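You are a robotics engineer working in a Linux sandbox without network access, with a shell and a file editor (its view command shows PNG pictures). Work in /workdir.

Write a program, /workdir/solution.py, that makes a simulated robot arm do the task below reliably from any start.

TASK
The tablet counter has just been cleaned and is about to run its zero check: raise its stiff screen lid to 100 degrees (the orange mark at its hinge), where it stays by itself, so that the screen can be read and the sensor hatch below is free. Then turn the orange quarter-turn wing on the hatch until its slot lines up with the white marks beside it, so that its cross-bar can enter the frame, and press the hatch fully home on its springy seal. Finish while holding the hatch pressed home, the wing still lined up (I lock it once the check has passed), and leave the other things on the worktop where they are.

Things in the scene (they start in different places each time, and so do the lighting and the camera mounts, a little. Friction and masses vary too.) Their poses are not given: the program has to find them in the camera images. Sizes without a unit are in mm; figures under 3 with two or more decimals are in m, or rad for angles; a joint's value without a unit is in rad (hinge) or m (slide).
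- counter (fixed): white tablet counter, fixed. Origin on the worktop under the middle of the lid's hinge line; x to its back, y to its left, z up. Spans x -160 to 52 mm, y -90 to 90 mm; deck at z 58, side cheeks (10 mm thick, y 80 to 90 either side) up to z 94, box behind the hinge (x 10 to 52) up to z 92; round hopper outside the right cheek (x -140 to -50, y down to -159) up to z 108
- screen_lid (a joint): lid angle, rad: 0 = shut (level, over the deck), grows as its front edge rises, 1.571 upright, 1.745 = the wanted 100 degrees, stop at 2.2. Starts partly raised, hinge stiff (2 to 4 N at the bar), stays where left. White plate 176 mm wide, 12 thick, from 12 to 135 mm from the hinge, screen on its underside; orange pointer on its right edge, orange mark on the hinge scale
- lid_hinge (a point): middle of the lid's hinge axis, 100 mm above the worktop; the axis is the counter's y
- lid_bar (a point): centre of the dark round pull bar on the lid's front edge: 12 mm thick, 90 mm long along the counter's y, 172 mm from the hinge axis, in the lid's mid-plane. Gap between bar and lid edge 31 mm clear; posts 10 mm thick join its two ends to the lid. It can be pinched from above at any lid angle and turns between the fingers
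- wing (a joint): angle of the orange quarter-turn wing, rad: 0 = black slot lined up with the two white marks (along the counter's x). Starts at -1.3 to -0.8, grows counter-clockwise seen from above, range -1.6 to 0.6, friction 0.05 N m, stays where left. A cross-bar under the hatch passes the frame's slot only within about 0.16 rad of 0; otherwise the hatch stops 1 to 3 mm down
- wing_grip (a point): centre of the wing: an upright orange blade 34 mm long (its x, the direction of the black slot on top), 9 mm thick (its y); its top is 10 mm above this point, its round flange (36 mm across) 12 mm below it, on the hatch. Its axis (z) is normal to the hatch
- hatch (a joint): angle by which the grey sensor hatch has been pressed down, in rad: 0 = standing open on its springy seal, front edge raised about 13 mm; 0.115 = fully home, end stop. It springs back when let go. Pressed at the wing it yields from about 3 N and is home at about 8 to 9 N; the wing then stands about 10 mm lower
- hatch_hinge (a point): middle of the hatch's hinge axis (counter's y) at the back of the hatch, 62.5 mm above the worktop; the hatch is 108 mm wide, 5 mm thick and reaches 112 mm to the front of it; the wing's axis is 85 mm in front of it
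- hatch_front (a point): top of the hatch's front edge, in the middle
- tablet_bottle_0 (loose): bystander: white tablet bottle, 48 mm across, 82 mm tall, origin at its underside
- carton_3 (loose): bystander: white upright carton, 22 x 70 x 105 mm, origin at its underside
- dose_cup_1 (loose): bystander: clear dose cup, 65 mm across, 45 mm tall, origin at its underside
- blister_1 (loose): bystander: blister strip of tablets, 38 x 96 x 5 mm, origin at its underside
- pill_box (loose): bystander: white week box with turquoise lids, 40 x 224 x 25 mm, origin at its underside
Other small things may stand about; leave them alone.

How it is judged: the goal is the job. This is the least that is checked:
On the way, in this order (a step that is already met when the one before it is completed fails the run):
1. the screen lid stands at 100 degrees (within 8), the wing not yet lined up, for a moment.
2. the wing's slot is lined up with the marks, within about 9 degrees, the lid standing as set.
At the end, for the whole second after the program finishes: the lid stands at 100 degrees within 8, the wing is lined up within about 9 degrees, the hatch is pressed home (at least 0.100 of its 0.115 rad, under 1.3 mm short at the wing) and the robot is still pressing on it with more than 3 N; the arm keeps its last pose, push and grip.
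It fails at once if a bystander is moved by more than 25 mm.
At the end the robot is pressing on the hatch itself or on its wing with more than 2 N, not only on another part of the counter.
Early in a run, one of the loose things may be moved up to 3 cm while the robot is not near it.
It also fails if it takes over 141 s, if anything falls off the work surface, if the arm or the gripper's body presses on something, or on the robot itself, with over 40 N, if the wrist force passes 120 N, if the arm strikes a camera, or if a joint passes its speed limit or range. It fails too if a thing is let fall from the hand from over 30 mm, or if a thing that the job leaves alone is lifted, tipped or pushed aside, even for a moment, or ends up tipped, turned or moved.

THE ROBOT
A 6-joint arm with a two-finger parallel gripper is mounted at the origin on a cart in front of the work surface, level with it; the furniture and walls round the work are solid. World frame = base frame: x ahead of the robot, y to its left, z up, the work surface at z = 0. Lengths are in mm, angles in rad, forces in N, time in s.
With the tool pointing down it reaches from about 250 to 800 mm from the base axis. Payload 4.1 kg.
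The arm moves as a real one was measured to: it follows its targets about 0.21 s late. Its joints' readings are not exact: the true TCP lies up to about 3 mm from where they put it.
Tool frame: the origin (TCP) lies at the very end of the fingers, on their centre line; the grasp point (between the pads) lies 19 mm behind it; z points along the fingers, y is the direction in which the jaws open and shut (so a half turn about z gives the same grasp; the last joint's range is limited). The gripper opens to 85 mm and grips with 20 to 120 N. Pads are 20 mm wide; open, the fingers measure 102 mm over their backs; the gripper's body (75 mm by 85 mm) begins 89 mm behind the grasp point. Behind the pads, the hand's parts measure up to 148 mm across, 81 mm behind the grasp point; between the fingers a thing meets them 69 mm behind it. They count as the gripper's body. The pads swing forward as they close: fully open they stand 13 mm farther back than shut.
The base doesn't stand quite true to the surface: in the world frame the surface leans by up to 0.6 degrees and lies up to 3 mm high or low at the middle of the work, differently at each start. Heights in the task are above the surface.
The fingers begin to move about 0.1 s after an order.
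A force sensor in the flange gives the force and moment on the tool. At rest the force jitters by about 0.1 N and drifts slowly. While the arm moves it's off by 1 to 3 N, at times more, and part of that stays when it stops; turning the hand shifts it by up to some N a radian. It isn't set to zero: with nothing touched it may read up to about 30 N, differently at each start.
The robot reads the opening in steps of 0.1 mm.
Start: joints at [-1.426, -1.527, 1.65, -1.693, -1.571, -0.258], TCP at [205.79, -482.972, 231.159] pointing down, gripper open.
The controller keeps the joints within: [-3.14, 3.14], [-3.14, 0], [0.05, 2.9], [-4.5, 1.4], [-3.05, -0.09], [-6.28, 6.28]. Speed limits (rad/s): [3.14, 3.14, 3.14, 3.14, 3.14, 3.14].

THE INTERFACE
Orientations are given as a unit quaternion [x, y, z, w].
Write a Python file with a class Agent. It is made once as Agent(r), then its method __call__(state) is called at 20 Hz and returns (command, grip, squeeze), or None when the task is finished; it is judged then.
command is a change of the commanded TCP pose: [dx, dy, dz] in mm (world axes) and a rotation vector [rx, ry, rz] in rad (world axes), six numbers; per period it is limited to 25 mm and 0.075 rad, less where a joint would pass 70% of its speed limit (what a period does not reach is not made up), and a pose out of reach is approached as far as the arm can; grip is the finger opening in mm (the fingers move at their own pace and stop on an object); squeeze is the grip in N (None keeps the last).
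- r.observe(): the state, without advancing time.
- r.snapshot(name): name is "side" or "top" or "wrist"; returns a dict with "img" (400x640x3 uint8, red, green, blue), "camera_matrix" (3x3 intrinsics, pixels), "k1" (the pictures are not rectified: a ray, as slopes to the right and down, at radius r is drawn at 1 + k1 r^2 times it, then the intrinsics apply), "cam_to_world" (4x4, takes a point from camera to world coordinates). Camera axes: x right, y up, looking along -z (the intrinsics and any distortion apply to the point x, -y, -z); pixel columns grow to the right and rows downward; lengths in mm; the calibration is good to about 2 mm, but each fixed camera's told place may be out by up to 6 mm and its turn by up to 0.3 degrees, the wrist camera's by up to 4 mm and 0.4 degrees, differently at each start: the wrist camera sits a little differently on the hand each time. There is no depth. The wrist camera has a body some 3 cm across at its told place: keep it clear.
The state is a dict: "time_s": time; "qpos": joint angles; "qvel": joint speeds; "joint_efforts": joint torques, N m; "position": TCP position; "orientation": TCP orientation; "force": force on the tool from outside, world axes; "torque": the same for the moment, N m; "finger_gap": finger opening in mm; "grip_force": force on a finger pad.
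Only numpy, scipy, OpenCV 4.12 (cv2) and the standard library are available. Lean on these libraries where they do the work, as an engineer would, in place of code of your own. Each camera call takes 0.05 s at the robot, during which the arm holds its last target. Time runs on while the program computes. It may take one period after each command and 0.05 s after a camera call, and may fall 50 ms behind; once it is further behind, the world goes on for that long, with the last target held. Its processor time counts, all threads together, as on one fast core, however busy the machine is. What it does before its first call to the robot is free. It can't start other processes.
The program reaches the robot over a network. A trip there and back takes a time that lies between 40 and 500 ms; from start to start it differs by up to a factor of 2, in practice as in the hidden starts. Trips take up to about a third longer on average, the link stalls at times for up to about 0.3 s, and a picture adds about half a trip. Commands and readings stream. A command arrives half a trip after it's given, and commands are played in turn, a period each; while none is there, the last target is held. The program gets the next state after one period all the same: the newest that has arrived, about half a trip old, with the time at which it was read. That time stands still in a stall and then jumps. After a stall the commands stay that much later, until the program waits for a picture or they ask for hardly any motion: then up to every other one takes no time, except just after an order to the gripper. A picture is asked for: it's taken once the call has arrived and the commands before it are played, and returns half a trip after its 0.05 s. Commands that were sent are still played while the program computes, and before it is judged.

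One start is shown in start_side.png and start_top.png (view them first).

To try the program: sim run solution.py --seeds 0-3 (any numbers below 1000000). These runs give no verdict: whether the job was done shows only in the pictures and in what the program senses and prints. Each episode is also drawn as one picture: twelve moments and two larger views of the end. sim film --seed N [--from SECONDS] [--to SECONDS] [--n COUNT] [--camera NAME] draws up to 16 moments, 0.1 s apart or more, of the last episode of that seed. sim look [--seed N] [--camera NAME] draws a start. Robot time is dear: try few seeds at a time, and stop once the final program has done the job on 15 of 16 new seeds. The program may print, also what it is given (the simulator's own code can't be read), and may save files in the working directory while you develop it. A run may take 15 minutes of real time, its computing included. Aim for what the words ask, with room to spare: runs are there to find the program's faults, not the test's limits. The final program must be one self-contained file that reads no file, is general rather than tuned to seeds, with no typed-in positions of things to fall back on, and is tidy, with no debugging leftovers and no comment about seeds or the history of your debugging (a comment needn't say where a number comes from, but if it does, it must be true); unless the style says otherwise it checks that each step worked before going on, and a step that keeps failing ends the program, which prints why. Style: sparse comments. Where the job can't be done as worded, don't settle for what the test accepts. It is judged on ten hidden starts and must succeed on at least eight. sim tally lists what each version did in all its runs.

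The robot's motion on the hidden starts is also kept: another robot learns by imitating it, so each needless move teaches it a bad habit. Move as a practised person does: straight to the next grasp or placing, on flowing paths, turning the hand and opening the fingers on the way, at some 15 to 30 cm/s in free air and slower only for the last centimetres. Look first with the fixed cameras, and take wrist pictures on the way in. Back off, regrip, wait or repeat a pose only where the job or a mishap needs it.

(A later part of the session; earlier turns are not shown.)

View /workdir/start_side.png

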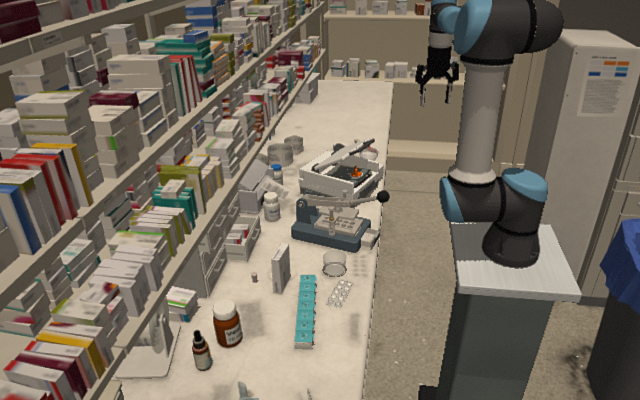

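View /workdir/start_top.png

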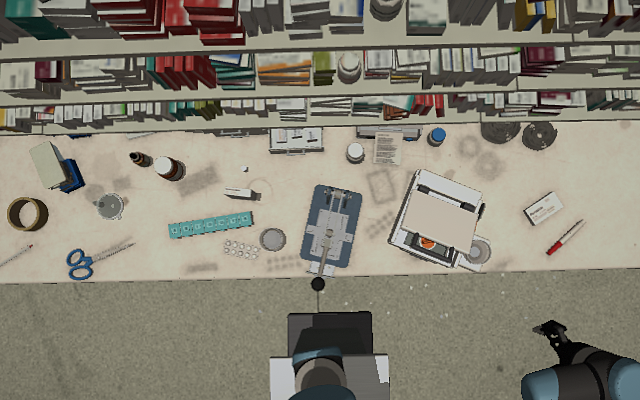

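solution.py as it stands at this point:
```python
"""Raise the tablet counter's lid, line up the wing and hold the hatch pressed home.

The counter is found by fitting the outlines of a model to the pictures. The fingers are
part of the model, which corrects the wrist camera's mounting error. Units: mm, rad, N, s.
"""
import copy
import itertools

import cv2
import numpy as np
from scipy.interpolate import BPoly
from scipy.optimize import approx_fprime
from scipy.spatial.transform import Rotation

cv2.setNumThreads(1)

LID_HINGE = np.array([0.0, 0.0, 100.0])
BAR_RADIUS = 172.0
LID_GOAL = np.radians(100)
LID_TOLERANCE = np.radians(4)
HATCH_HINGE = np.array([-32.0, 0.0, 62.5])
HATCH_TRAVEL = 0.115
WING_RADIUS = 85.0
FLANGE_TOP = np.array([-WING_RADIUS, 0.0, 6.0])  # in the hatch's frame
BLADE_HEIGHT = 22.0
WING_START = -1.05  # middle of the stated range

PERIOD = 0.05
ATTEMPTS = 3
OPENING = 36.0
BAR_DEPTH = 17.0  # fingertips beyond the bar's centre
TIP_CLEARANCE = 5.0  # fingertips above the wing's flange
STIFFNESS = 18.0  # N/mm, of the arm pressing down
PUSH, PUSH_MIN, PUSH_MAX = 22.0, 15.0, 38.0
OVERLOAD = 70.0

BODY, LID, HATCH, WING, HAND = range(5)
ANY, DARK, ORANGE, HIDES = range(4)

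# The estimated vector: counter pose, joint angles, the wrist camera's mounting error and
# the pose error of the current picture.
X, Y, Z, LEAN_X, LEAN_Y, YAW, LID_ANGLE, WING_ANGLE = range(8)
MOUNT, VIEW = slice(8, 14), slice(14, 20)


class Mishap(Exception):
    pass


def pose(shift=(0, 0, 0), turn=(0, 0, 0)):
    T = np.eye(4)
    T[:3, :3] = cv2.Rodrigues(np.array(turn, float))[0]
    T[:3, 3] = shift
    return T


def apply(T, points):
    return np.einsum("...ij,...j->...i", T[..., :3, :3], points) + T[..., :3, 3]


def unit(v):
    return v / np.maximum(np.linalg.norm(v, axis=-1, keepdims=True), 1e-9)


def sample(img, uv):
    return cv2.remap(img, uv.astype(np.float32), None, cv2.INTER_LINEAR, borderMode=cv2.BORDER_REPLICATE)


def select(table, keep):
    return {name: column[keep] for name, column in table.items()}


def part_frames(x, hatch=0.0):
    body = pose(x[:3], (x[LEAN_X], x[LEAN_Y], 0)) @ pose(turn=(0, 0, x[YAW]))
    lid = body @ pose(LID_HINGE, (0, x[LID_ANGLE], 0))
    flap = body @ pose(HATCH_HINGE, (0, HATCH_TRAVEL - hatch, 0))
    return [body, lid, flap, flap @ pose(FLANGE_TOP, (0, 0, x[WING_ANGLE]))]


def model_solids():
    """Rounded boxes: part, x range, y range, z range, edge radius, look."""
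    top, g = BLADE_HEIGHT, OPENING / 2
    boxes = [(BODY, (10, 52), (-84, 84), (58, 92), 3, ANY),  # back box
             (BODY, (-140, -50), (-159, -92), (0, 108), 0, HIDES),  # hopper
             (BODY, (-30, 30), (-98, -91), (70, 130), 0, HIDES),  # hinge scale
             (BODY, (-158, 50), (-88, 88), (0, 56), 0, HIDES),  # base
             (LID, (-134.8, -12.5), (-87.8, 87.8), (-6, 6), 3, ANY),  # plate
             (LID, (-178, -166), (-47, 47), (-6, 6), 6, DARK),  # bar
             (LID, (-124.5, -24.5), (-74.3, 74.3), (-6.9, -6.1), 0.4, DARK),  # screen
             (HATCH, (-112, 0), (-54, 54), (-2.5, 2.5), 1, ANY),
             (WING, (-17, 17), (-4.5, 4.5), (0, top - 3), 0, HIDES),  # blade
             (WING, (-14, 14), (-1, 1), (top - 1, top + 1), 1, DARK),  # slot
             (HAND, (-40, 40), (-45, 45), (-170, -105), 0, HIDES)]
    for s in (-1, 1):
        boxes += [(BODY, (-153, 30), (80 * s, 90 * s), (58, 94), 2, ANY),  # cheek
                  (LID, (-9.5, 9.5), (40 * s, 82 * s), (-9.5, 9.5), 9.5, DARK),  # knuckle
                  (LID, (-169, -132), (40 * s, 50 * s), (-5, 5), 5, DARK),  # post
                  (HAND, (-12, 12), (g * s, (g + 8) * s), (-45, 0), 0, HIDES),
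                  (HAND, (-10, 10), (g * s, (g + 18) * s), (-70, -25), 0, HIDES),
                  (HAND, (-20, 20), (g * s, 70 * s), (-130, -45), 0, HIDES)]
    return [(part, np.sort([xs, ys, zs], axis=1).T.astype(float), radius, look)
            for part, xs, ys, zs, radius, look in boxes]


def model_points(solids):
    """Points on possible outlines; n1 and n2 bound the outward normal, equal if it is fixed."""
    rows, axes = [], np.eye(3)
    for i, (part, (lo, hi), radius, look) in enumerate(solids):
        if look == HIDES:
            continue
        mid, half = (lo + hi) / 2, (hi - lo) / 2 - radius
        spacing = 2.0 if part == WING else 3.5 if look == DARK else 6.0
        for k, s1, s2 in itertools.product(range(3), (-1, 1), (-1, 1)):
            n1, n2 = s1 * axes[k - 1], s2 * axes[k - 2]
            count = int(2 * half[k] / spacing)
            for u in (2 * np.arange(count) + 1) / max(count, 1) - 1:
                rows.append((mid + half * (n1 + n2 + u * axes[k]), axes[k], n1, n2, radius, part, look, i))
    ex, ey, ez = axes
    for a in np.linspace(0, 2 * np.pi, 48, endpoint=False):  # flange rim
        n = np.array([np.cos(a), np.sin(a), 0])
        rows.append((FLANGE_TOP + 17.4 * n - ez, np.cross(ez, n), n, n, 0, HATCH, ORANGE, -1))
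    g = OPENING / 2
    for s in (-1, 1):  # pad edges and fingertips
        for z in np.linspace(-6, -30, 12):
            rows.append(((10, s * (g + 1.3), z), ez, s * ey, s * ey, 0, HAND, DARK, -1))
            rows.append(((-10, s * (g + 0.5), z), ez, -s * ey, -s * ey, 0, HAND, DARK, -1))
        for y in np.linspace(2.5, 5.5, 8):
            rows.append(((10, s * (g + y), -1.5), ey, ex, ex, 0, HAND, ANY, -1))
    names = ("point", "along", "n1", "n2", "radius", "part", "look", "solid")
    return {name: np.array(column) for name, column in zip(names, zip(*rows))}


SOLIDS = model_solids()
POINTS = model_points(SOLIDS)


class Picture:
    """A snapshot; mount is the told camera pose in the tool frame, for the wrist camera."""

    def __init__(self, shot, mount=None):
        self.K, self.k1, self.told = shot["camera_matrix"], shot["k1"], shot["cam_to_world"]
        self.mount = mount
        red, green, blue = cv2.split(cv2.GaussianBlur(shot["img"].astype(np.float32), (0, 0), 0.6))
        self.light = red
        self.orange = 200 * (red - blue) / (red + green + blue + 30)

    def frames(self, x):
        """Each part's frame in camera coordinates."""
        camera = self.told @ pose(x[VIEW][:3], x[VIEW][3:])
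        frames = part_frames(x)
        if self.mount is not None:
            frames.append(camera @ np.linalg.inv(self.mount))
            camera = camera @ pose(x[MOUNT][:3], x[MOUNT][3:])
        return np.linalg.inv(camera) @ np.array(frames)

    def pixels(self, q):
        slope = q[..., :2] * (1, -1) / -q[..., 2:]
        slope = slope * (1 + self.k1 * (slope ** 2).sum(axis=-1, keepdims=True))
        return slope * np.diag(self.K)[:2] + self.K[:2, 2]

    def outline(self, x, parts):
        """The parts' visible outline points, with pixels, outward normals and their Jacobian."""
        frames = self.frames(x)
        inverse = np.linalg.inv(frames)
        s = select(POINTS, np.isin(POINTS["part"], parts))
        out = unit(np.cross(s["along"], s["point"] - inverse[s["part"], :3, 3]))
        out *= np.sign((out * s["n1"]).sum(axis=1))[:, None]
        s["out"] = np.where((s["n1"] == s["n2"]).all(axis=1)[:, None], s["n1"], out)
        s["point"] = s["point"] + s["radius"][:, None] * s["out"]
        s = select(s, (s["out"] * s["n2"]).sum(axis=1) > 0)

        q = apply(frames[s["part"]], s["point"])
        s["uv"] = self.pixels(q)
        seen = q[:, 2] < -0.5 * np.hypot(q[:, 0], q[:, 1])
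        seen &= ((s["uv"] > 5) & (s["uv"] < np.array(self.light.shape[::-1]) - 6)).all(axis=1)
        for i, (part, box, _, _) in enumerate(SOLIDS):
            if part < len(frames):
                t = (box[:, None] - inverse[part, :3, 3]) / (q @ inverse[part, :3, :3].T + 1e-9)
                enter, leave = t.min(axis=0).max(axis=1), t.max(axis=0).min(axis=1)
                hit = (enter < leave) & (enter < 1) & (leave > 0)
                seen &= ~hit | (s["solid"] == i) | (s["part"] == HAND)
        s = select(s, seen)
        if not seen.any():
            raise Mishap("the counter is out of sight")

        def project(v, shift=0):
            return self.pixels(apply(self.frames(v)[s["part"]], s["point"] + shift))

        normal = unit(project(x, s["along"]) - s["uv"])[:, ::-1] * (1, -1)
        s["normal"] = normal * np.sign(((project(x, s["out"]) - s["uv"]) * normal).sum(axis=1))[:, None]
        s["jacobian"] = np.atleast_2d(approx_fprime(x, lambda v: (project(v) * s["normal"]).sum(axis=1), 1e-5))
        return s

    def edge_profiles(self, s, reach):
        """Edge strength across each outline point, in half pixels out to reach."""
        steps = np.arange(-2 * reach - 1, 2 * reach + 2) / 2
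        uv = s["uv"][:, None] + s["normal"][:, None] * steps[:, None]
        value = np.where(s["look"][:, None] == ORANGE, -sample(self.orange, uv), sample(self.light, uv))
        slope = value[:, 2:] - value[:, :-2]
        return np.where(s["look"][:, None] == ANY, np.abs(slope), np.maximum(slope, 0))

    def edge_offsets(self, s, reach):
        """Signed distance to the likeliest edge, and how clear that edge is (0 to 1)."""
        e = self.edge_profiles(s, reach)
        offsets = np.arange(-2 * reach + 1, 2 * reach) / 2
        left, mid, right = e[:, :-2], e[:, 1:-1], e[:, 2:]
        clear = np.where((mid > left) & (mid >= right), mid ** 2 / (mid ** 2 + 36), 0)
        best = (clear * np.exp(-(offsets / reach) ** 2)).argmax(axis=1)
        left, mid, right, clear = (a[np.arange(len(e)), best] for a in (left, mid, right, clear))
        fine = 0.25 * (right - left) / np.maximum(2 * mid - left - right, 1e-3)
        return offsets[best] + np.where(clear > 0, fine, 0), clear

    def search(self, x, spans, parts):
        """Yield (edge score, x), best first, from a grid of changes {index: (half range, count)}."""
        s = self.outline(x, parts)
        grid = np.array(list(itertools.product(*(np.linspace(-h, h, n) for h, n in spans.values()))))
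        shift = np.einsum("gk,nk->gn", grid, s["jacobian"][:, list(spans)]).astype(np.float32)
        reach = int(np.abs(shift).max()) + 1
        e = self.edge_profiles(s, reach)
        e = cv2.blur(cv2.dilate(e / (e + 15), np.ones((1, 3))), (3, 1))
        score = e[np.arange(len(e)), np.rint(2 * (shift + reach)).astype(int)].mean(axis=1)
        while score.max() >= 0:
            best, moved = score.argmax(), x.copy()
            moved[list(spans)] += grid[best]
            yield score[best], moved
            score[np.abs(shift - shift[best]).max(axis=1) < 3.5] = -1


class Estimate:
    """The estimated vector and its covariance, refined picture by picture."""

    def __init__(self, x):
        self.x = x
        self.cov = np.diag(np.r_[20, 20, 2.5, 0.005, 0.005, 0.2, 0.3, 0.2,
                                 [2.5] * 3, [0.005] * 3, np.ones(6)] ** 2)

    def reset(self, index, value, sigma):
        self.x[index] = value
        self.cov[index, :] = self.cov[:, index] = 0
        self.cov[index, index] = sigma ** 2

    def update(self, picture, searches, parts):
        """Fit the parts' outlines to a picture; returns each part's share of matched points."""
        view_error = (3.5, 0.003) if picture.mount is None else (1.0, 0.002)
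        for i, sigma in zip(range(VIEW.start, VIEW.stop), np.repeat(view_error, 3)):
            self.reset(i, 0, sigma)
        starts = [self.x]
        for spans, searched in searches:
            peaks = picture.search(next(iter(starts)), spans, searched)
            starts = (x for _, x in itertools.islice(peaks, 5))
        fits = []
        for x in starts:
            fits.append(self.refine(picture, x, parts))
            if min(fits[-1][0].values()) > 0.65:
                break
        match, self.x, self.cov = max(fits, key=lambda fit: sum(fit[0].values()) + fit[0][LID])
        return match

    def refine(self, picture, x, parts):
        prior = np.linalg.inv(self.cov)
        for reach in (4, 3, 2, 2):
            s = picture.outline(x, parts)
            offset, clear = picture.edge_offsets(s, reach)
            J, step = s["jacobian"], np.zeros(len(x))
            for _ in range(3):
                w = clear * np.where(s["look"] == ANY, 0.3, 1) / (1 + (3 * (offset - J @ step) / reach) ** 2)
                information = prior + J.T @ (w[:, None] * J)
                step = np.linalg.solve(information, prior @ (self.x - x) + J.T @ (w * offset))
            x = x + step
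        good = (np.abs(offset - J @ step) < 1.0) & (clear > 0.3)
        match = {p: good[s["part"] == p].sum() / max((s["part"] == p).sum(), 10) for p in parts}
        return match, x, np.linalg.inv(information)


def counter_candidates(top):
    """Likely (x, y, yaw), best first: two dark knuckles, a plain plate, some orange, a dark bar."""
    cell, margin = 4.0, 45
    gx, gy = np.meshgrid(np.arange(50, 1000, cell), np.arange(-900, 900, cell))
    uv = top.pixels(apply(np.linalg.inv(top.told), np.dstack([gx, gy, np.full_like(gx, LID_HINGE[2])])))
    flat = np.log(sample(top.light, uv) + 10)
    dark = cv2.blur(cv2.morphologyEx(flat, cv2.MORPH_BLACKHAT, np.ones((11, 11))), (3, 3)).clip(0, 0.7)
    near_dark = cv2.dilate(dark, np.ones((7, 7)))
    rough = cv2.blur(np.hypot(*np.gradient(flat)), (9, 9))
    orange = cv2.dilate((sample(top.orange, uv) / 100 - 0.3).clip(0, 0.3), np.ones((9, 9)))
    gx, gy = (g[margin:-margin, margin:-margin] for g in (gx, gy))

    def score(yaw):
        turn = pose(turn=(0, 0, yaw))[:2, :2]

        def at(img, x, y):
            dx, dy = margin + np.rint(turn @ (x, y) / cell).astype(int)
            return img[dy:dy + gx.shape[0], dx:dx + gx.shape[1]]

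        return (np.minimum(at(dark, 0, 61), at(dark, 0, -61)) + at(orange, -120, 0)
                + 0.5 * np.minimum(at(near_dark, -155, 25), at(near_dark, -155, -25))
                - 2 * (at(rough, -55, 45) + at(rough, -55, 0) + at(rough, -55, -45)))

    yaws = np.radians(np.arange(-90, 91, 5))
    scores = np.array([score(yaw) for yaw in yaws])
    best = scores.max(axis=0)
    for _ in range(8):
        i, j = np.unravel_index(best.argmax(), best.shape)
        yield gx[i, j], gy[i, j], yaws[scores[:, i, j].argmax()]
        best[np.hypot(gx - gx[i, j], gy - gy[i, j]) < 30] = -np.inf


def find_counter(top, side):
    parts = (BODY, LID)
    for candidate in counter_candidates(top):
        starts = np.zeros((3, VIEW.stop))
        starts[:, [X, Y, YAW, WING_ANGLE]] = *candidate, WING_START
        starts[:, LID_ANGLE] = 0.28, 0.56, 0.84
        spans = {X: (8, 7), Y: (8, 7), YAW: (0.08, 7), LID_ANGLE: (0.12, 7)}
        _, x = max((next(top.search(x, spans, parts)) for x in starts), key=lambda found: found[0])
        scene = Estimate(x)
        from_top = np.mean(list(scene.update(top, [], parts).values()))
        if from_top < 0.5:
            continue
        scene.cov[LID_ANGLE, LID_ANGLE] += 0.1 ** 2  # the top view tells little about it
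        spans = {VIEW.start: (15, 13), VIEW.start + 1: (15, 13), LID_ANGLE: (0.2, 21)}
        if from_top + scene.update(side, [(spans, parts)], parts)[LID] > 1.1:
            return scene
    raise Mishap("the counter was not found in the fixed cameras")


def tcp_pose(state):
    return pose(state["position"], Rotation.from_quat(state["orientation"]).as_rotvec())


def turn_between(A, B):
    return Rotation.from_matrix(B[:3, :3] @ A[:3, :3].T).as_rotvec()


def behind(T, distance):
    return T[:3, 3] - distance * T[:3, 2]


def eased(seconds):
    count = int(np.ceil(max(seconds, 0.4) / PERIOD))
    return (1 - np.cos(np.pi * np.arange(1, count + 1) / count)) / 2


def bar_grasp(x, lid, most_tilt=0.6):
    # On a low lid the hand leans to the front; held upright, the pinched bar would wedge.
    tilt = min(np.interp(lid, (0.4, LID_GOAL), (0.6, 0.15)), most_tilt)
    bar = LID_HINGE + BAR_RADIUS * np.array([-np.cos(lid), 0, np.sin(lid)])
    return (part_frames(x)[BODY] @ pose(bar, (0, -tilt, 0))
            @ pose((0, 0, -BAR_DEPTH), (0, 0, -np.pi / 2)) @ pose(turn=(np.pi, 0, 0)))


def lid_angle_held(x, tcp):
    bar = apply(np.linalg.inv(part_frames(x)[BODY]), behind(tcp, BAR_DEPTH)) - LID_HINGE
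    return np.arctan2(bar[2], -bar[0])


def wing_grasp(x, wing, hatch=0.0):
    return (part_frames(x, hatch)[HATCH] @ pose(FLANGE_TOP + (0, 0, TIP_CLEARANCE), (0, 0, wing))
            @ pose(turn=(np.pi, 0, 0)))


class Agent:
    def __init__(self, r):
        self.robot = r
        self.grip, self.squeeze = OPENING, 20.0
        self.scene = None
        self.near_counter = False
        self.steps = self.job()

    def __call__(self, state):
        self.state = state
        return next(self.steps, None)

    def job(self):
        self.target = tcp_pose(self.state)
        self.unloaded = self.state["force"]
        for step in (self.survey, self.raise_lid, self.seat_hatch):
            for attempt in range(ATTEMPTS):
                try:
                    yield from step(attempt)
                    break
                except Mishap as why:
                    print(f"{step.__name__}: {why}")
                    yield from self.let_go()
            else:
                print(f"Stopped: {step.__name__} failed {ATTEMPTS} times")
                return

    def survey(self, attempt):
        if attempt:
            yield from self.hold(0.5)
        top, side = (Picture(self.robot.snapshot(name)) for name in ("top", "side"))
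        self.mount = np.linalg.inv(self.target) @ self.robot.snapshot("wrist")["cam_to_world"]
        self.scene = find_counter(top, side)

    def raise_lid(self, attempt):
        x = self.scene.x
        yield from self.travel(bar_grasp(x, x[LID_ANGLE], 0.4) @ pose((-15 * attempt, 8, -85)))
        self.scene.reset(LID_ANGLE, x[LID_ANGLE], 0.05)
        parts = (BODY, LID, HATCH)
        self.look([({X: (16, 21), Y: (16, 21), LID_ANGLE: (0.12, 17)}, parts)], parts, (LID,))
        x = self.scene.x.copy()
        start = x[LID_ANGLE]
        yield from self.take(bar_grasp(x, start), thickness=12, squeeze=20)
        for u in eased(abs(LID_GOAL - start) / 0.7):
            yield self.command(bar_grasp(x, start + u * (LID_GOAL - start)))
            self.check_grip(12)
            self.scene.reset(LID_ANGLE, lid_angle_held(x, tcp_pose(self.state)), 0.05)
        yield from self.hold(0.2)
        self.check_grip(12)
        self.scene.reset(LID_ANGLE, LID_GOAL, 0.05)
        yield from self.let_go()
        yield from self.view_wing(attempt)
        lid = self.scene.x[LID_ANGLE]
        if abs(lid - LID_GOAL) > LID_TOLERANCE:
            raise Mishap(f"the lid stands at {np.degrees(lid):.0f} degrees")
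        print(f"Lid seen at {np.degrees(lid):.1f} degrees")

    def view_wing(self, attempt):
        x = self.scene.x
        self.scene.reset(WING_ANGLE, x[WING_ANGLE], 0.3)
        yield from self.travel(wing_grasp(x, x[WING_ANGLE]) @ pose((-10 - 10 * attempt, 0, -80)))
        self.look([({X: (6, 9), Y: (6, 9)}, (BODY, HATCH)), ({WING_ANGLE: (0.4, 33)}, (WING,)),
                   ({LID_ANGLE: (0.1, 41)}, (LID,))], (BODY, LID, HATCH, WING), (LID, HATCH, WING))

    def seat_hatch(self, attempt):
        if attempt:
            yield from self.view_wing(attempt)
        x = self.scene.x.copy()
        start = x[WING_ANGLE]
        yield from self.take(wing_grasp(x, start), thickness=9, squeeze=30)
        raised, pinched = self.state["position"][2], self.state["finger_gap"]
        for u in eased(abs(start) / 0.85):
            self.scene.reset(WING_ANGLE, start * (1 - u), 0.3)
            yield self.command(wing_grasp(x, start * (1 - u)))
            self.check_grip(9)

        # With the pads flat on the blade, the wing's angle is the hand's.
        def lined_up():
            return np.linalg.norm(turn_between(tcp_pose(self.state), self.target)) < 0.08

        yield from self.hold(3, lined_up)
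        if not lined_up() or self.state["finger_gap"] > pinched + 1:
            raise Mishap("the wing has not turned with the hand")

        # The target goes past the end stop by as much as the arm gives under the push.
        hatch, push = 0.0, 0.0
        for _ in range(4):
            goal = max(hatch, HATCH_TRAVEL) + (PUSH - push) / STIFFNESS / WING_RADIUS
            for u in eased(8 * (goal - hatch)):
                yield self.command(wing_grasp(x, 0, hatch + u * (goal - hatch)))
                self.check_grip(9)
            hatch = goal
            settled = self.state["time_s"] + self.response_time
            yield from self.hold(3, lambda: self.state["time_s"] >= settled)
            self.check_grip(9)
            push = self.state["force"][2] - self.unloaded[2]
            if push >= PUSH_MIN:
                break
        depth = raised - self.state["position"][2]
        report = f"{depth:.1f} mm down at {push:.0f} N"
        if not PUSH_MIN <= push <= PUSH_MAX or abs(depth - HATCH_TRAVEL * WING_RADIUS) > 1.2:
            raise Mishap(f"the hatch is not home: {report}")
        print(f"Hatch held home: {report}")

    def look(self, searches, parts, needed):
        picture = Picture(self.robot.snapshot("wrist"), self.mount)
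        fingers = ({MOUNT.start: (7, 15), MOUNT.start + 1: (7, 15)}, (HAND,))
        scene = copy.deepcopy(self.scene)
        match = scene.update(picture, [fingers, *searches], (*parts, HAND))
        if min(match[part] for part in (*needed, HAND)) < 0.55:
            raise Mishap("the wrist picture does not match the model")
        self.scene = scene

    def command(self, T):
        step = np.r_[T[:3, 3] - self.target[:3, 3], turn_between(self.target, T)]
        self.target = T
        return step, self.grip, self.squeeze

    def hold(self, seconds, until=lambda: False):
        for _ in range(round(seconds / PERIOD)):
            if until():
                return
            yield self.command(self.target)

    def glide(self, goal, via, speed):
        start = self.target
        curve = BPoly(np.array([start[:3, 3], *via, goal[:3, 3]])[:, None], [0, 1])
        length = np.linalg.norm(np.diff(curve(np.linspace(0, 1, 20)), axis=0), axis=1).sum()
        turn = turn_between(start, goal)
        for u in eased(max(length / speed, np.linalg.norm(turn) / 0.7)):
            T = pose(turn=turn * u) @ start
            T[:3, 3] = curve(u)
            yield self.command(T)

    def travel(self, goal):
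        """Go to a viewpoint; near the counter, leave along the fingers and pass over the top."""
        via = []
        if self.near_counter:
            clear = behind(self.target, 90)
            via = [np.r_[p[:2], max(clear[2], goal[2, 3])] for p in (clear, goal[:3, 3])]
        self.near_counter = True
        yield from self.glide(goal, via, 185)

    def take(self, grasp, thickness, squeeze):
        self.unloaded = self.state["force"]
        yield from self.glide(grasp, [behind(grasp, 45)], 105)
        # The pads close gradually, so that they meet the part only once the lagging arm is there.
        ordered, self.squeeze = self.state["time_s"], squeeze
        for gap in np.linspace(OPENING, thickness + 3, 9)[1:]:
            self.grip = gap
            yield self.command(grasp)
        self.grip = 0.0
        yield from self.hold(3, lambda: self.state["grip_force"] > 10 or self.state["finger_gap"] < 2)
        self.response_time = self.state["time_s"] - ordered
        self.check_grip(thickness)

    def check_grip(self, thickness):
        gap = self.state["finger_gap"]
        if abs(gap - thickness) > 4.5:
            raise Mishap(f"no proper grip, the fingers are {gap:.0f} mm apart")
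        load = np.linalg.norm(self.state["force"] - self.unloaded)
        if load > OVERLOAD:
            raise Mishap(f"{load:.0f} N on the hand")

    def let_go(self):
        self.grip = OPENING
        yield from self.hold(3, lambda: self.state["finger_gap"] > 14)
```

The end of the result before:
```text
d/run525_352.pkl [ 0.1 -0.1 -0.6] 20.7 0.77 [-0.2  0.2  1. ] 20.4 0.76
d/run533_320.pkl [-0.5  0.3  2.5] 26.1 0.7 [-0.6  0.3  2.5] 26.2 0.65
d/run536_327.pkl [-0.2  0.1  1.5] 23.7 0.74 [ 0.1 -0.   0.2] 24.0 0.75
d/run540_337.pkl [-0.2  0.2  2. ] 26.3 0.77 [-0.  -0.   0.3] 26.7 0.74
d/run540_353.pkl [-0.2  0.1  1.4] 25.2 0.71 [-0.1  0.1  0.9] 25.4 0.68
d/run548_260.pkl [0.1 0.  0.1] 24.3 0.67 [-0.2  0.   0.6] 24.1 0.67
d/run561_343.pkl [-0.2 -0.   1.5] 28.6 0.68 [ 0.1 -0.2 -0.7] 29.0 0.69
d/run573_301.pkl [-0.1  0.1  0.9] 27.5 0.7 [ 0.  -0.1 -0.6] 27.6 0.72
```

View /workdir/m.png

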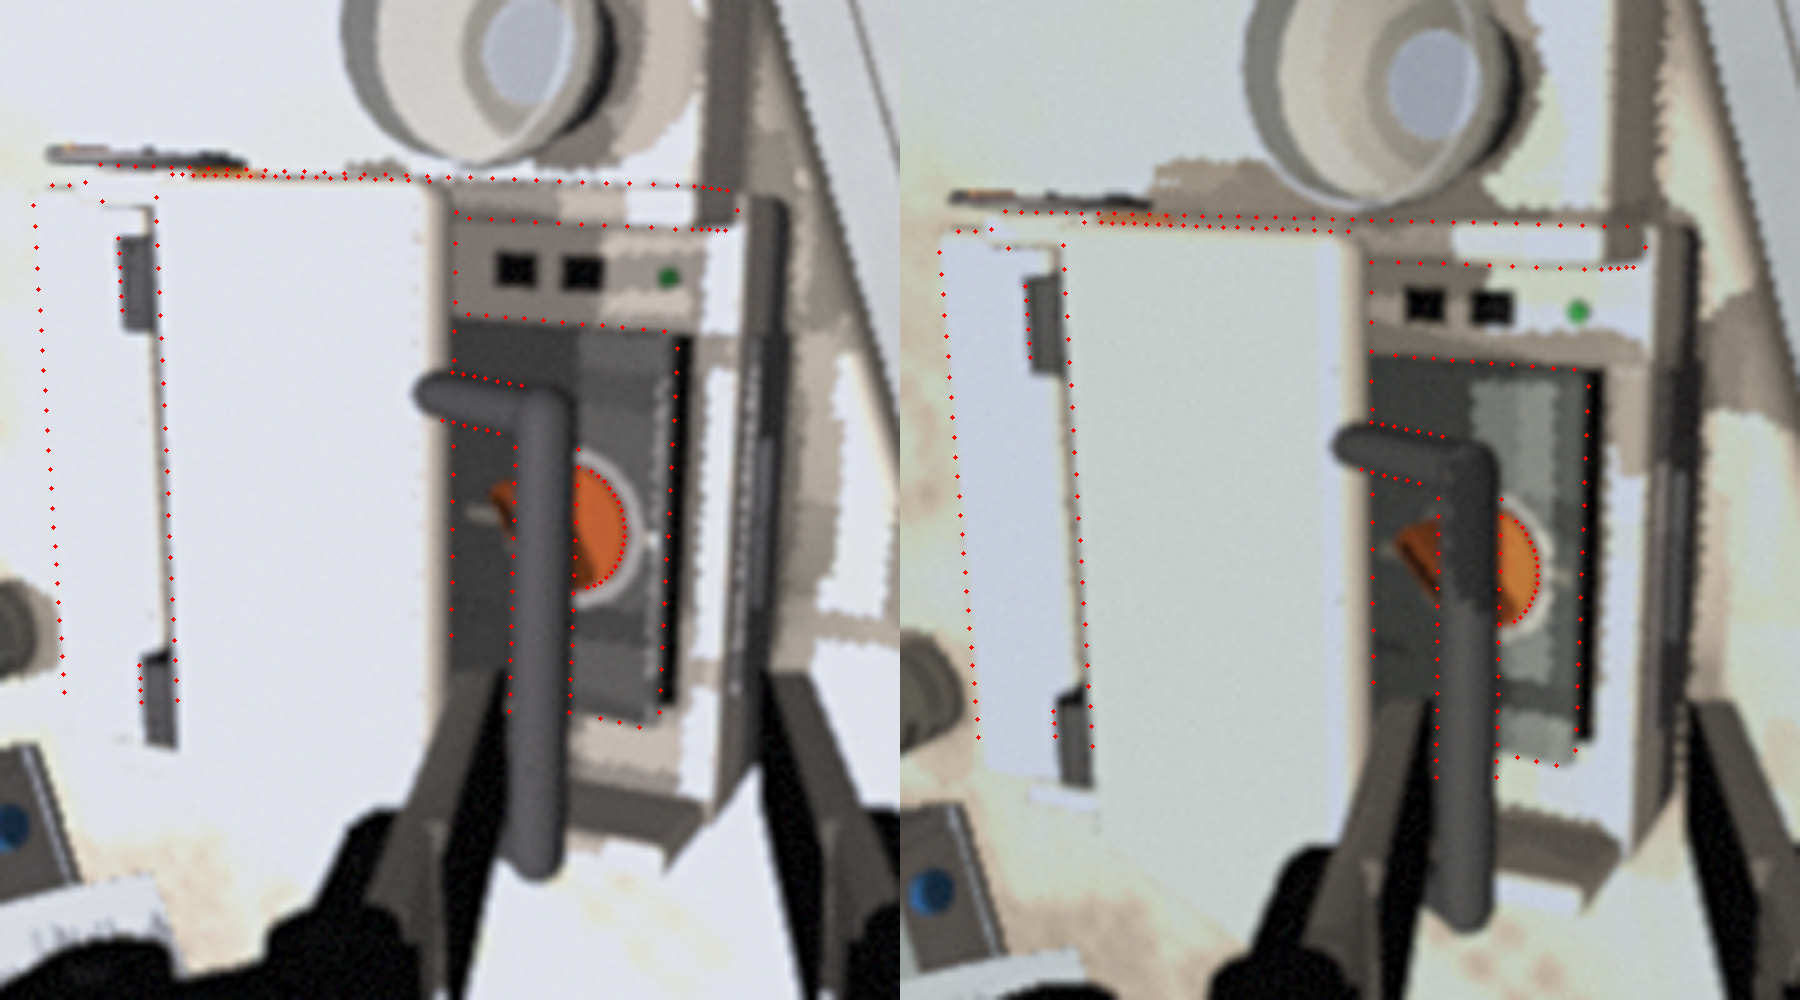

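```bash
cd /workdir; sed -i 's/(\*needed, HAND)) < 0.55/(*needed, HAND)) < 0.5/; s/parts)\], parts, (LID,))/parts)], parts, (LID, HATCH))/' solution.py; awk 'length>115' solution.py; sed -n '/^class Estimate/,/^def counter_cand/p;/^class Agent/,$p' solution.py; sim run solution.py --seeds 100-105
```

```text
class Estimate:
    """The estimated vector and its covariance, refined picture by picture."""

    def __init__(self, x):
        self.x = x
        self.cov = np.diag(np.r_[20, 20, 2.5, 0.005, 0.005, 0.2, 0.3, 0.2,
                                 [2.5] * 3, [0.005] * 3, np.ones(6)] ** 2)

    def reset(self, index, value, sigma):
        self.x[index] = value
        self.cov[index, :] = self.cov[:, index] = 0
        self.cov[index, index] = sigma ** 2

    def update(self, picture, searches, parts):
        """Fit the parts' outlines to a picture; returns each part's share of matched points."""
        view_error = (3.5, 0.003) if picture.mount is None else (1.0, 0.002)
        for i, sigma in zip(range(VIEW.start, VIEW.stop), np.repeat(view_error, 3)):
            self.reset(i, 0, sigma)
        starts = [self.x]
        for spans, searched in searches:
            peaks = picture.search(next(iter(starts)), spans, searched)
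            starts = (x for _, x in itertools.islice(peaks, 5))
        fits = []
        for x in starts:
            fits.append(self.refine(picture, x, parts))
            if min(fits[-1][0].values()) > 0.65:
                break
        match, self.x, self.cov = max(fits, key=lambda fit: sum(fit[0].values()) + fit[0][LID])
        return match

    def refine(self, picture, x, parts):
        prior = np.linalg.inv(self.cov)
        for reach in (4, 3, 2, 2):
            s = picture.outline(x, parts)
            offset, clear = picture.edge_offsets(s, reach)
            J, step = s["jacobian"], np.zeros(len(x))
            for _ in range(3):
                w = clear * np.where(s["look"] == ANY, 0.3, 1) / (1 + (3 * (offset - J @ step) / reach) ** 2)
                information = prior + J.T @ (w[:, None] * J)
                step = np.linalg.solve(information, prior @ (self.x - x) + J.T @ (w * offset))
            x = x + step
        good = (np.abs(offset - J @ step) < 1.0) & (clear > 0.3)
        match = {p: good[s["part"] == p].sum() / max((s["part"] == p).sum(), 10) for p in parts}
        return match, x, np.linalg.inv(information)


def counter_candidates(top):
class Agent:
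    def __init__(self, r):
        self.robot = r
        self.grip, self.squeeze = OPENING, 20.0
        self.scene = None
        self.near_counter = False
        self.steps = self.job()

    def __call__(self, state):
        self.state = state
        return next(self.steps, None)

    def job(self):
        self.target = tcp_pose(self.state)
        self.unloaded = self.state["force"]
        for step in (self.survey, self.raise_lid, self.seat_hatch):
            for attempt in range(ATTEMPTS):
                try:
                    yield from step(attempt)
                    break
                except Mishap as why:
                    print(f"{step.__name__}: {why}")
                    yield from self.let_go()
            else:
                print(f"Stopped: {step.__name__} failed {ATTEMPTS} times")
                return

    def survey(self, attempt):
        if attempt:
            yield from self.hold(0.5)
        top, side = (Picture(self.robot.snapshot(name)) for name in ("top", "side"))
        self.mount = np.linalg.inv(self.target) @ self.robot.snapshot("wrist")["cam_to_world"]
        self.scene = find_counter(top, side)

    def raise_lid(self, attempt):
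        x = self.scene.x
        yield from self.travel(bar_grasp(x, x[LID_ANGLE], 0.4) @ pose((-15 * attempt, 8, -85)))
        self.scene.reset(LID_ANGLE, x[LID_ANGLE], 0.05)
        parts = (BODY, LID, HATCH)
        self.look([({X: (16, 21), Y: (16, 21), LID_ANGLE: (0.12, 17)}, parts)], parts, (LID, HATCH))
        x = self.scene.x.copy()
        start = x[LID_ANGLE]
        yield from self.take(bar_grasp(x, start), thickness=12, squeeze=20)
        for u in eased(abs(LID_GOAL - start) / 0.7):
            yield self.command(bar_grasp(x, start + u * (LID_GOAL - start)))
            self.check_grip(12)
            self.scene.reset(LID_ANGLE, lid_angle_held(x, tcp_pose(self.state)), 0.05)
        yield from self.hold(0.2)
        self.check_grip(12)
        self.scene.reset(LID_ANGLE, LID_GOAL, 0.05)
        yield from self.let_go()
        yield from self.view_wing(attempt)
        lid = self.scene.x[LID_ANGLE]
        if abs(lid - LID_GOAL) > LID_TOLERANCE:
            raise Mishap(f"the lid stands at {np.degrees(lid):.0f} degrees")
        print(f"Lid seen at {np.degrees(lid):.1f} degrees")

    def view_wing(self, attempt):
        x = self.scene.x
        self.scene.reset(WING_ANGLE, x[WING_ANGLE], 0.3)
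        yield from self.travel(wing_grasp(x, x[WING_ANGLE]) @ pose((-10 - 10 * attempt, 0, -80)))
        self.look([({X: (6, 9), Y: (6, 9)}, (BODY, HATCH)), ({WING_ANGLE: (0.4, 33)}, (WING,)),
                   ({LID_ANGLE: (0.1, 41)}, (LID,))], (BODY, LID, HATCH, WING), (LID, HATCH, WING))

    def seat_hatch(self, attempt):
        if attempt:
            yield from self.view_wing(attempt)
        x = self.scene.x.copy()
        start = x[WING_ANGLE]
        yield from self.take(wing_grasp(x, start), thickness=9, squeeze=30)
        raised, pinched = self.state["position"][2], self.state["finger_gap"]
        for u in eased(abs(start) / 0.85):
            self.scene.reset(WING_ANGLE, start * (1 - u), 0.3)
            yield self.command(wing_grasp(x, start * (1 - u)))
            self.check_grip(9)

        # With the pads flat on the blade, the wing's angle is the hand's.
        def lined_up():
            return np.linalg.norm(turn_between(tcp_pose(self.state), self.target)) < 0.08

        yield from self.hold(3, lined_up)
        if not lined_up() or self.state["finger_gap"] > pinched + 1:
            raise Mishap("the wing has not turned with the hand")

        # The target goes past the end stop by as much as the arm gives under the push.
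        hatch, push = 0.0, 0.0
        for _ in range(4):
            goal = max(hatch, HATCH_TRAVEL) + (PUSH - push) / STIFFNESS / WING_RADIUS
            for u in eased(8 * (goal - hatch)):
                yield self.command(wing_grasp(x, 0, hatch + u * (goal - hatch)))
                self.check_grip(9)
            hatch = goal
            settled = self.state["time_s"] + self.response_time
            yield from self.hold(3, lambda: self.state["time_s"] >= settled)
            self.check_grip(9)
            push = self.state["force"][2] - self.unloaded[2]
            if push >= PUSH_MIN:
                break
        depth = raised - self.state["position"][2]
        report = f"{depth:.1f} mm down at {push:.0f} N"
        if not PUSH_MIN <= push <= PUSH_MAX or abs(depth - HATCH_TRAVEL * WING_RADIUS) > 1.2:
            raise Mishap(f"the hatch is not home: {report}")
        print(f"Hatch held home: {report}")

    def look(self, searches, parts, needed):
        picture = Picture(self.robot.snapshot("wrist"), self.mount)
        fingers = ({MOUNT.start: (7, 15), MOUNT.start + 1: (7, 15)}, (HAND,))
        scene = copy.deepcopy(self.scene)
        match = scene.update(picture, [fingers, *searches], (*parts, HAND))
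        if min(match[part] for part in (*needed, HAND)) < 0.5:
            raise Mishap("the wrist picture does not match the model")
        self.scene = scene

    def command(self, T):
        step = np.r_[T[:3, 3] - self.target[:3, 3], turn_between(self.target, T)]
        self.target = T
        return step, self.grip, self.squeeze

    def hold(self, seconds, until=lambda: False):
        for _ in range(round(seconds / PERIOD)):
            if until():
                return
            yield self.command(self.target)

    def glide(self, goal, via, speed):
        start = self.target
        curve = BPoly(np.array([start[:3, 3], *via, goal[:3, 3]])[:, None], [0, 1])
        length = np.linalg.norm(np.diff(curve(np.linspace(0, 1, 20)), axis=0), axis=1).sum()
        turn = turn_between(start, goal)
        for u in eased(max(length / speed, np.linalg.norm(turn) / 0.7)):
            T = pose(turn=turn * u) @ start
            T[:3, 3] = curve(u)
            yield self.command(T)

    def travel(self, goal):
        """Go to a viewpoint; near the counter, leave along the fingers and pass over the top."""
        via = []
        if self.near_counter:
            clear = behind(self.target, 90)
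            via = [np.r_[p[:2], max(clear[2], goal[2, 3])] for p in (clear, goal[:3, 3])]
        self.near_counter = True
        yield from self.glide(goal, via, 185)

    def take(self, grasp, thickness, squeeze):
        self.unloaded = self.state["force"]
        yield from self.glide(grasp, [behind(grasp, 45)], 105)
        # The pads close gradually, so that they meet the part only once the lagging arm is there.
        ordered, self.squeeze = self.state["time_s"], squeeze
        for gap in np.linspace(OPENING, thickness + 3, 9)[1:]:
            self.grip = gap
            yield self.command(grasp)
        self.grip = 0.0
        yield from self.hold(3, lambda: self.state["grip_force"] > 10 or self.state["finger_gap"] < 2)
        self.response_time = self.state["time_s"] - ordered
        self.check_grip(thickness)

    def check_grip(self, thickness):
        gap = self.state["finger_gap"]
        if abs(gap - thickness) > 4.5:
            raise Mishap(f"no proper grip, the fingers are {gap:.0f} mm apart")
        load = np.linalg.norm(self.state["force"] - self.unloaded)
        if load > OVERLOAD:
            raise Mishap(f"{load:.0f} N on the hand")

    def let_go(self):
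        self.grip = OPENING
        yield from self.hold(3, lambda: self.state["finger_gap"] > 14)
seed 100: ran (18.27 s, 0.43 s of it while the program computed)
  peaks (forces smoothed over 0.04 s; joint_speed as a share of its limit): {'wrist_N': 28.41, 'joint_speed': 0.41}
  printed:
    Lid seen at 99.6 degrees
    Hatch held home: 9.9 mm down at 24 N
seed 101: ran (20.69 s, 0.46 s of it while the program computed)
  peaks (forces smoothed over 0.04 s; joint_speed as a share of its limit): {'wrist_N': 26.41, 'joint_speed': 0.39}
  printed:
    Lid seen at 99.7 degrees
    Hatch held home: 10.0 mm down at 19 N
seed 102: ran (20.5 s, 0.39 s of it while the program computed)
  peaks (forces smoothed over 0.04 s; joint_speed as a share of its limit): {'wrist_N': 28.95, 'joint_speed': 0.4}
  printed:
    Lid seen at 99.7 degrees
    Hatch held home: 9.9 mm down at 26 N
seed 103: ran (20.28 s, 0.41 s of it while the program computed)
  peaks (forces smoothed over 0.04 s; joint_speed as a share of its limit): {'wrist_N': 24.41, 'joint_speed': 0.37}
  printed:
    Lid seen at 99.6 degrees
    Hatch held home: 9.9 mm down at 21 N
seed 104: ran (19.03 s, 0.37 s of it while the program computed)
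  peaks (forces smoothed over 0.04 s; joint_speed as a share of its limit): {'wrist_N': 26.47, 'joint_speed': 0.4}
  printed:
    Lid seen at 99.2 degrees
    Hatch held home: 9.9 mm down at 19 N
seed 105: ran (21.01 s, 0.53 s of it while the program computed)
  peaks (forces smoothed over 0.04 s; joint_speed as a share of its limit): {'wrist_N': 34.68, 'joint_speed': 0.4}
  printed:
    Lid seen at 99.3 degrees
    Hatch held home: 9.9 mm down at 29 N
seed 100 drawn, picture: /workdir/pics/film_19_100.png
seed 101 drawn, picture: /workdir/pics/film_19_101.png
seed 102 drawn, picture: /workdir/pics/film_19_102.png
seed 103 drawn, picture: /workdir/pics/film_19_103.png
seed 104 drawn, picture: /workdir/pics/film_19_104.png
seed 105 drawn, picture: /workdir/pics/film_19_105.png
6 run
```

```bash
cd /workdir; sim run solution.py --seeds 106-115 | grep -v -e drawn -e printed; python3 -c "
import cv2,glob,numpy as np
F=[sorted(glob.glob(f'pics/film_*_{s}.png'))[-1] for s in range(100,116)]
I=[cv2.imread(f)[675:] for f in F]
W=[i[90:350,170:440] for i in I];T=[i[130:330,720:1180] for i in I]
cv2.imwrite('m.png',np.vstack([np.hstack([cv2.resize(w,None,fx=1.5,fy=1.5) for w in W[k:k+4]]) for k in range(0,16,4)]))
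cv2.imwrite('m2.png',np.vstack([np.hstack(T[k:k+4]) for k in range(0,16,4)]))"; sim tally
```

View /workdir/m.png

View /workdir/m2.png

```text
seed 106: ran (20.59 s, 0.21 s of it while the program computed)
  peaks (forces smoothed over 0.04 s; joint_speed as a share of its limit): {'wrist_N': 19.34, 'joint_speed': 0.41}
    Lid seen at 99.6 degrees
    Hatch held home: 9.9 mm down at 17 N
seed 107: ran (20.41 s, 0.47 s of it while the program computed)
  peaks (forces smoothed over 0.04 s; joint_speed as a share of its limit): {'wrist_N': 29.04, 'joint_speed': 0.39}
    Lid seen at 99.8 degrees
    Hatch held home: 10.0 mm down at 25 N
seed 108: ran (18.62 s, 0.2 s of it while the program computed)
  peaks (forces smoothed over 0.04 s; joint_speed as a share of its limit): {'wrist_N': 28.09, 'joint_speed': 0.4}
    Lid seen at 100.0 degrees
    Hatch held home: 9.9 mm down at 22 N
seed 109: ran (20.35 s, 0.27 s of it while the program computed)
  peaks (forces smoothed over 0.04 s; joint_speed as a share of its limit): {'wrist_N': 25.83, 'joint_speed': 0.4}
    Lid seen at 99.3 degrees
    Hatch held home: 10.0 mm down at 23 N
seed 110: ran (19.88 s, 0.13 s of it while the program computed)
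  peaks (forces smoothed over 0.04 s; joint_speed as a share of its limit): {'wrist_N': 27.23, 'joint_speed': 0.38}
    Lid seen at 99.1 degrees
    Hatch held home: 9.9 mm down at 16 N
seed 111: ran (20.22 s, 0.17 s of it while the program computed)
  peaks (forces smoothed over 0.04 s; joint_speed as a share of its limit): {'wrist_N': 28.39, 'joint_speed': 0.4}
    Lid seen at 99.2 degrees
    Hatch held home: 9.9 mm down at 23 N
seed 112: ran (20.75 s, 0.34 s of it while the program computed)
  peaks (forces smoothed over 0.04 s; joint_speed as a share of its limit): {'wrist_N': 36.05, 'joint_speed': 0.4}
    Lid seen at 99.3 degrees
    Hatch held home: 10.0 mm down at 26 N
seed 113: ran (20.27 s, 0.63 s of it while the program computed)
  peaks (forces smoothed over 0.04 s; joint_speed as a share of its limit): {'wrist_N': 25.64, 'joint_speed': 0.39}
    Lid seen at 100.0 degrees
    Hatch held home: 10.0 mm down at 22 N
seed 114: ran (18.68 s, 0.33 s of it while the program computed)
  peaks (forces smoothed over 0.04 s; joint_speed as a share of its limit): {'wrist_N': 17.93, 'joint_speed': 0.37}
    Lid seen at 99.9 degrees
    Hatch held home: 10.0 mm down at 16 N
seed 115: ran (19.31 s, 0.38 s of it while the program computed)
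  peaks (forces smoothed over 0.04 s; joint_speed as a share of its limit): {'wrist_N': 28.95, 'joint_speed': 0.4}
    Lid seen at 99.0 degrees
    Hatch held home: 9.9 mm down at 25 N
10 run
version 1, probe.py: 1 runs, on seeds 0; peak wrist force 0 N, highest fall 0 mm, largest shift of a thing to be left alone 0 mm
version 2, probe2.py: 1 runs, on seeds 0; peak wrist force 0 N, highest fall 0 mm, largest shift of a thing to be left alone 0 mm
version 3, dev.py: 1 runs, on seeds 0; peak wrist force 66 N, highest fall 0 mm, largest shift of a thing to be left alone 0 mm
version 4, dev.py: 1 runs, on seeds 0; peak wrist force 48 N, highest fall 0 mm, largest shift of a thing to be left alone 0 mm
version 5, dev.py: 4 runs, on seeds 0-3; peak wrist force 32 N, highest fall 0 mm, largest shift of a thing to be left alone 0 mm
version 6, dev.py: 4 runs, on seeds 20-22,24; peak wrist force 25 N, highest fall 0 mm, largest shift of a thing to be left alone 0 mm
version 7, devf.py: 1 runs, on seeds 5; peak wrist force 66 N, highest fall 0 mm, largest shift of a thing to be left alone 0 mm
version 8, solution.py as it stands: 16 runs, on seeds 100-115; peak wrist force 36 N, highest fall 0 mm, largest shift of a thing to be left alone 0 mm
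```

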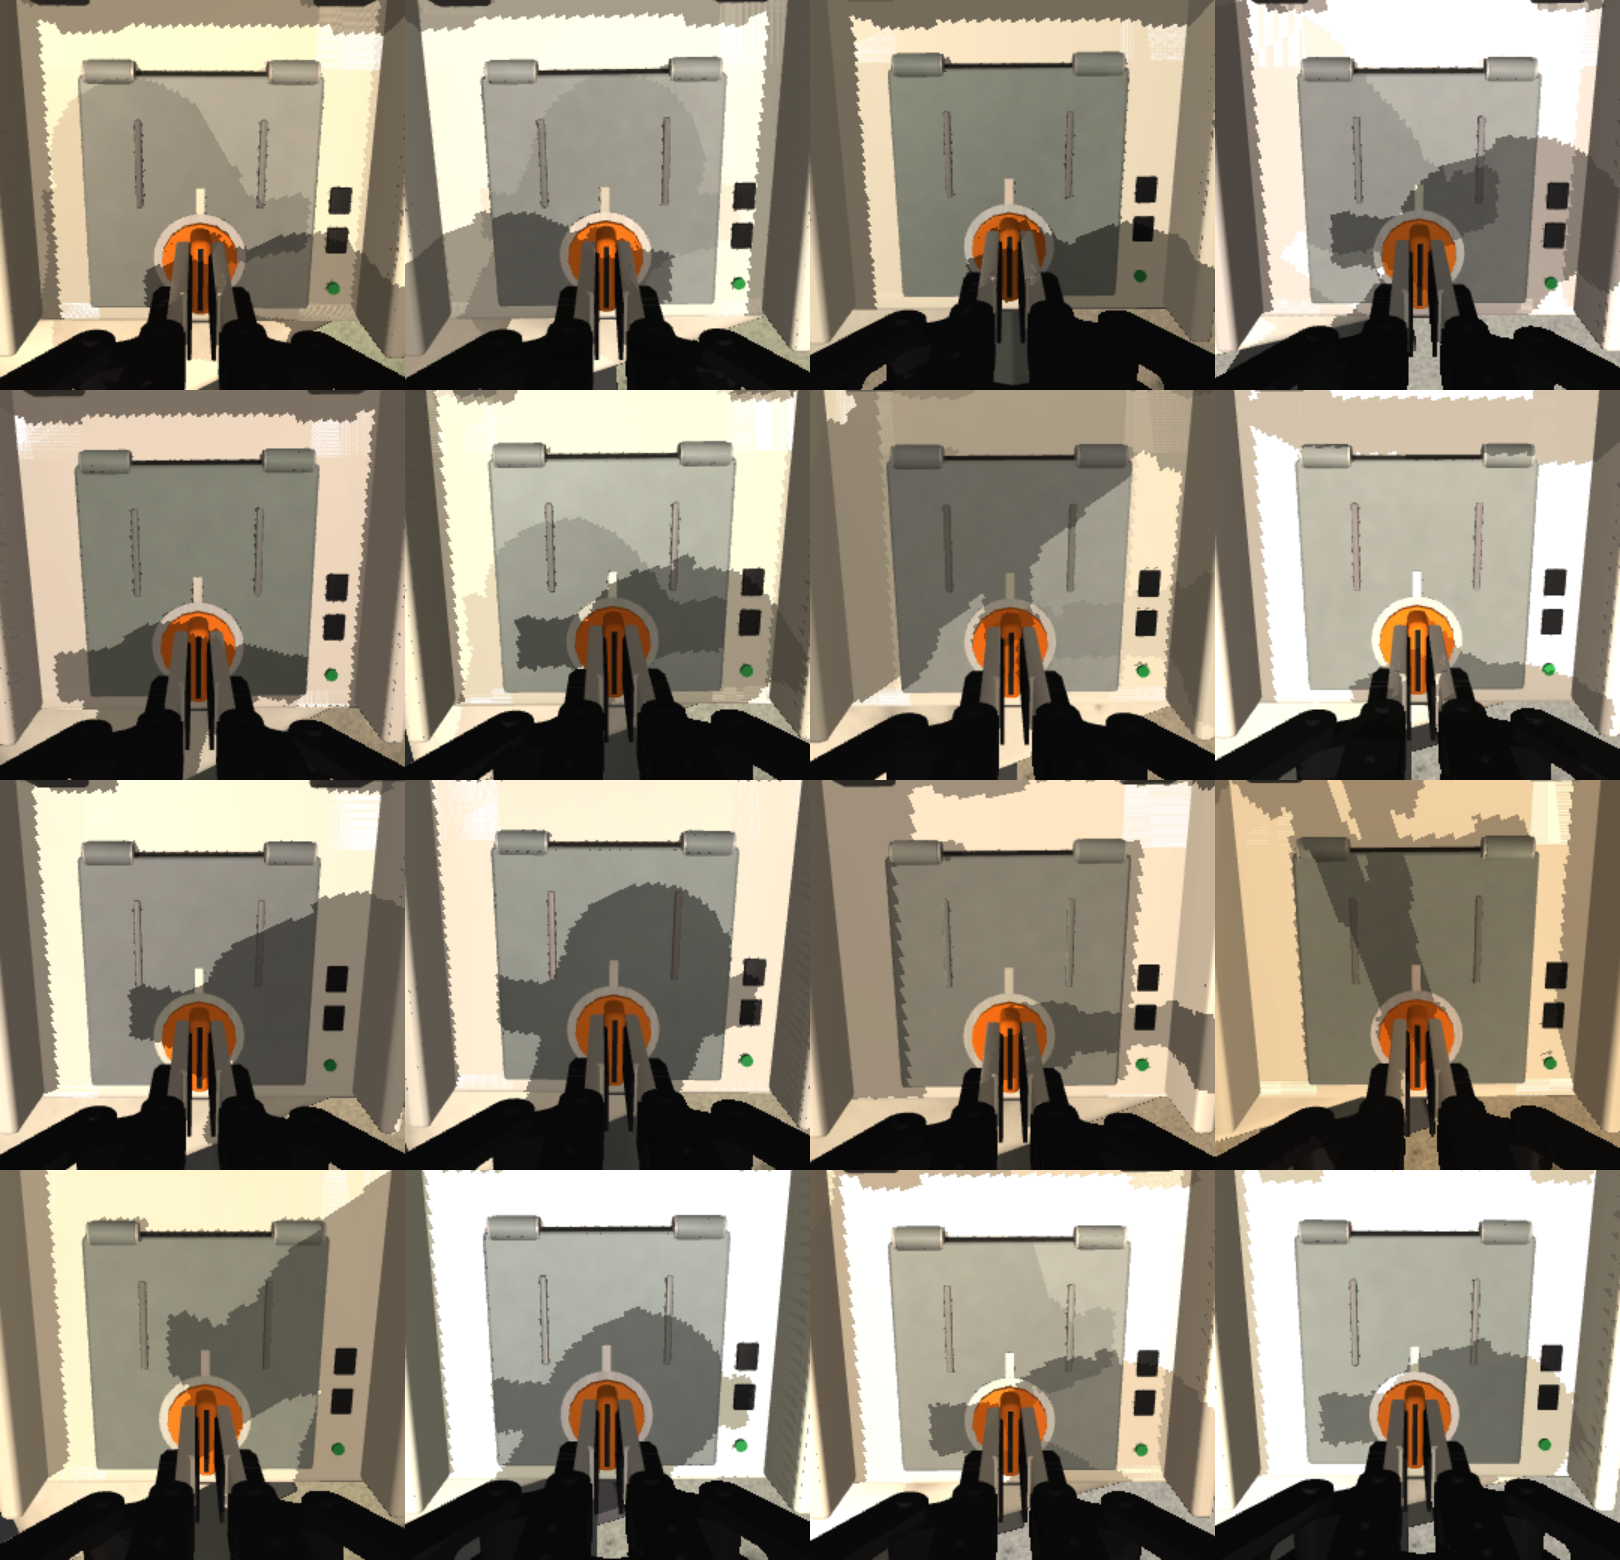

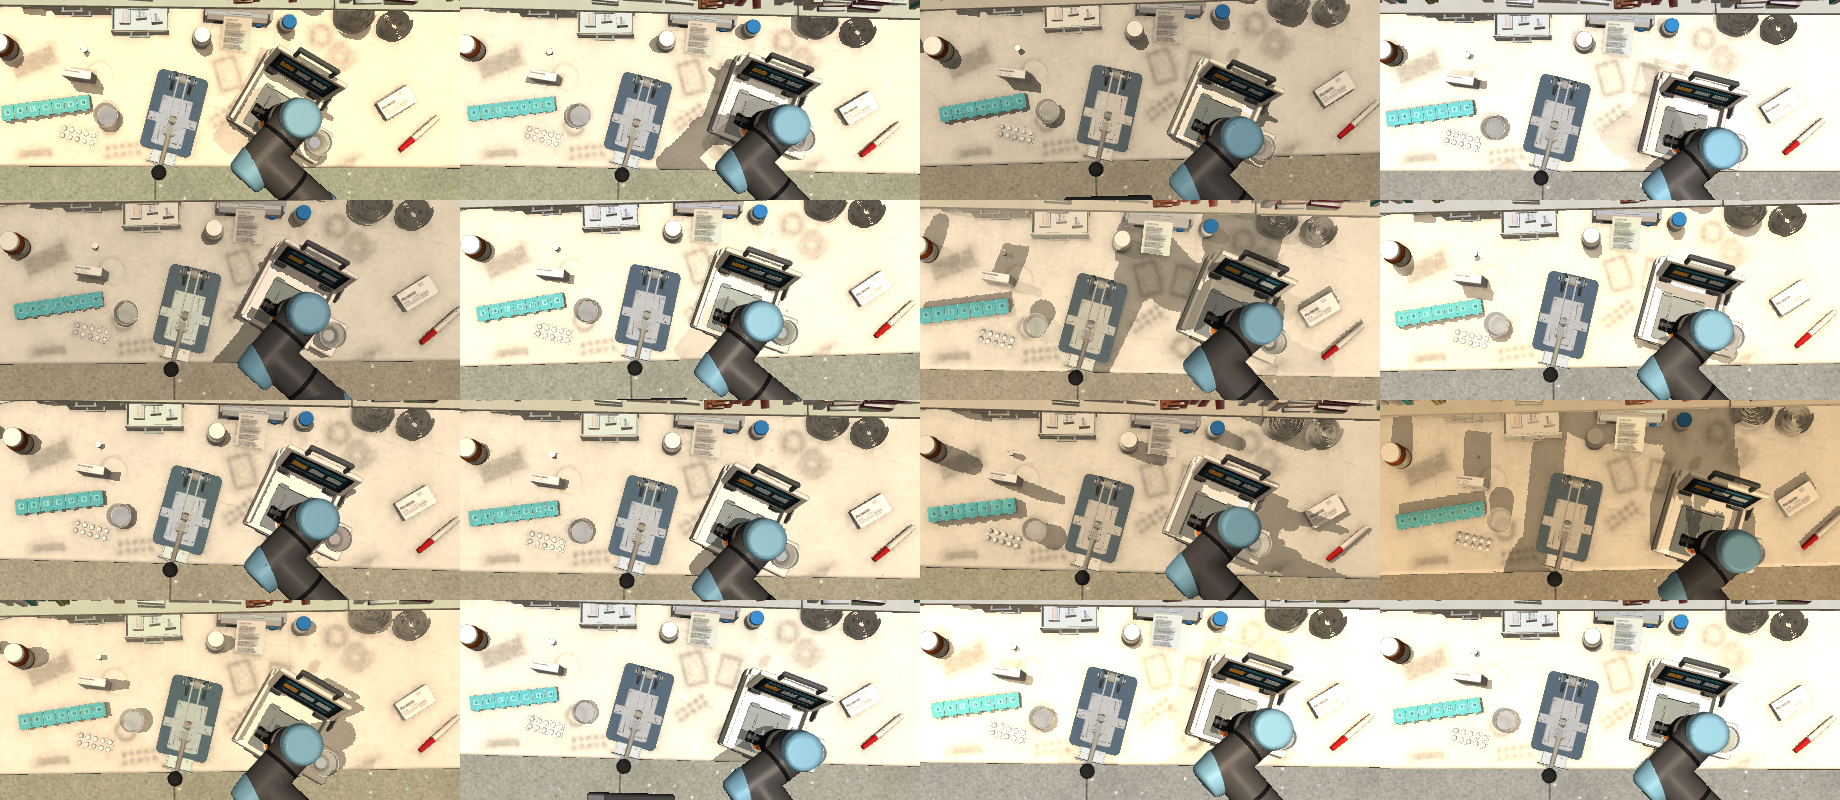

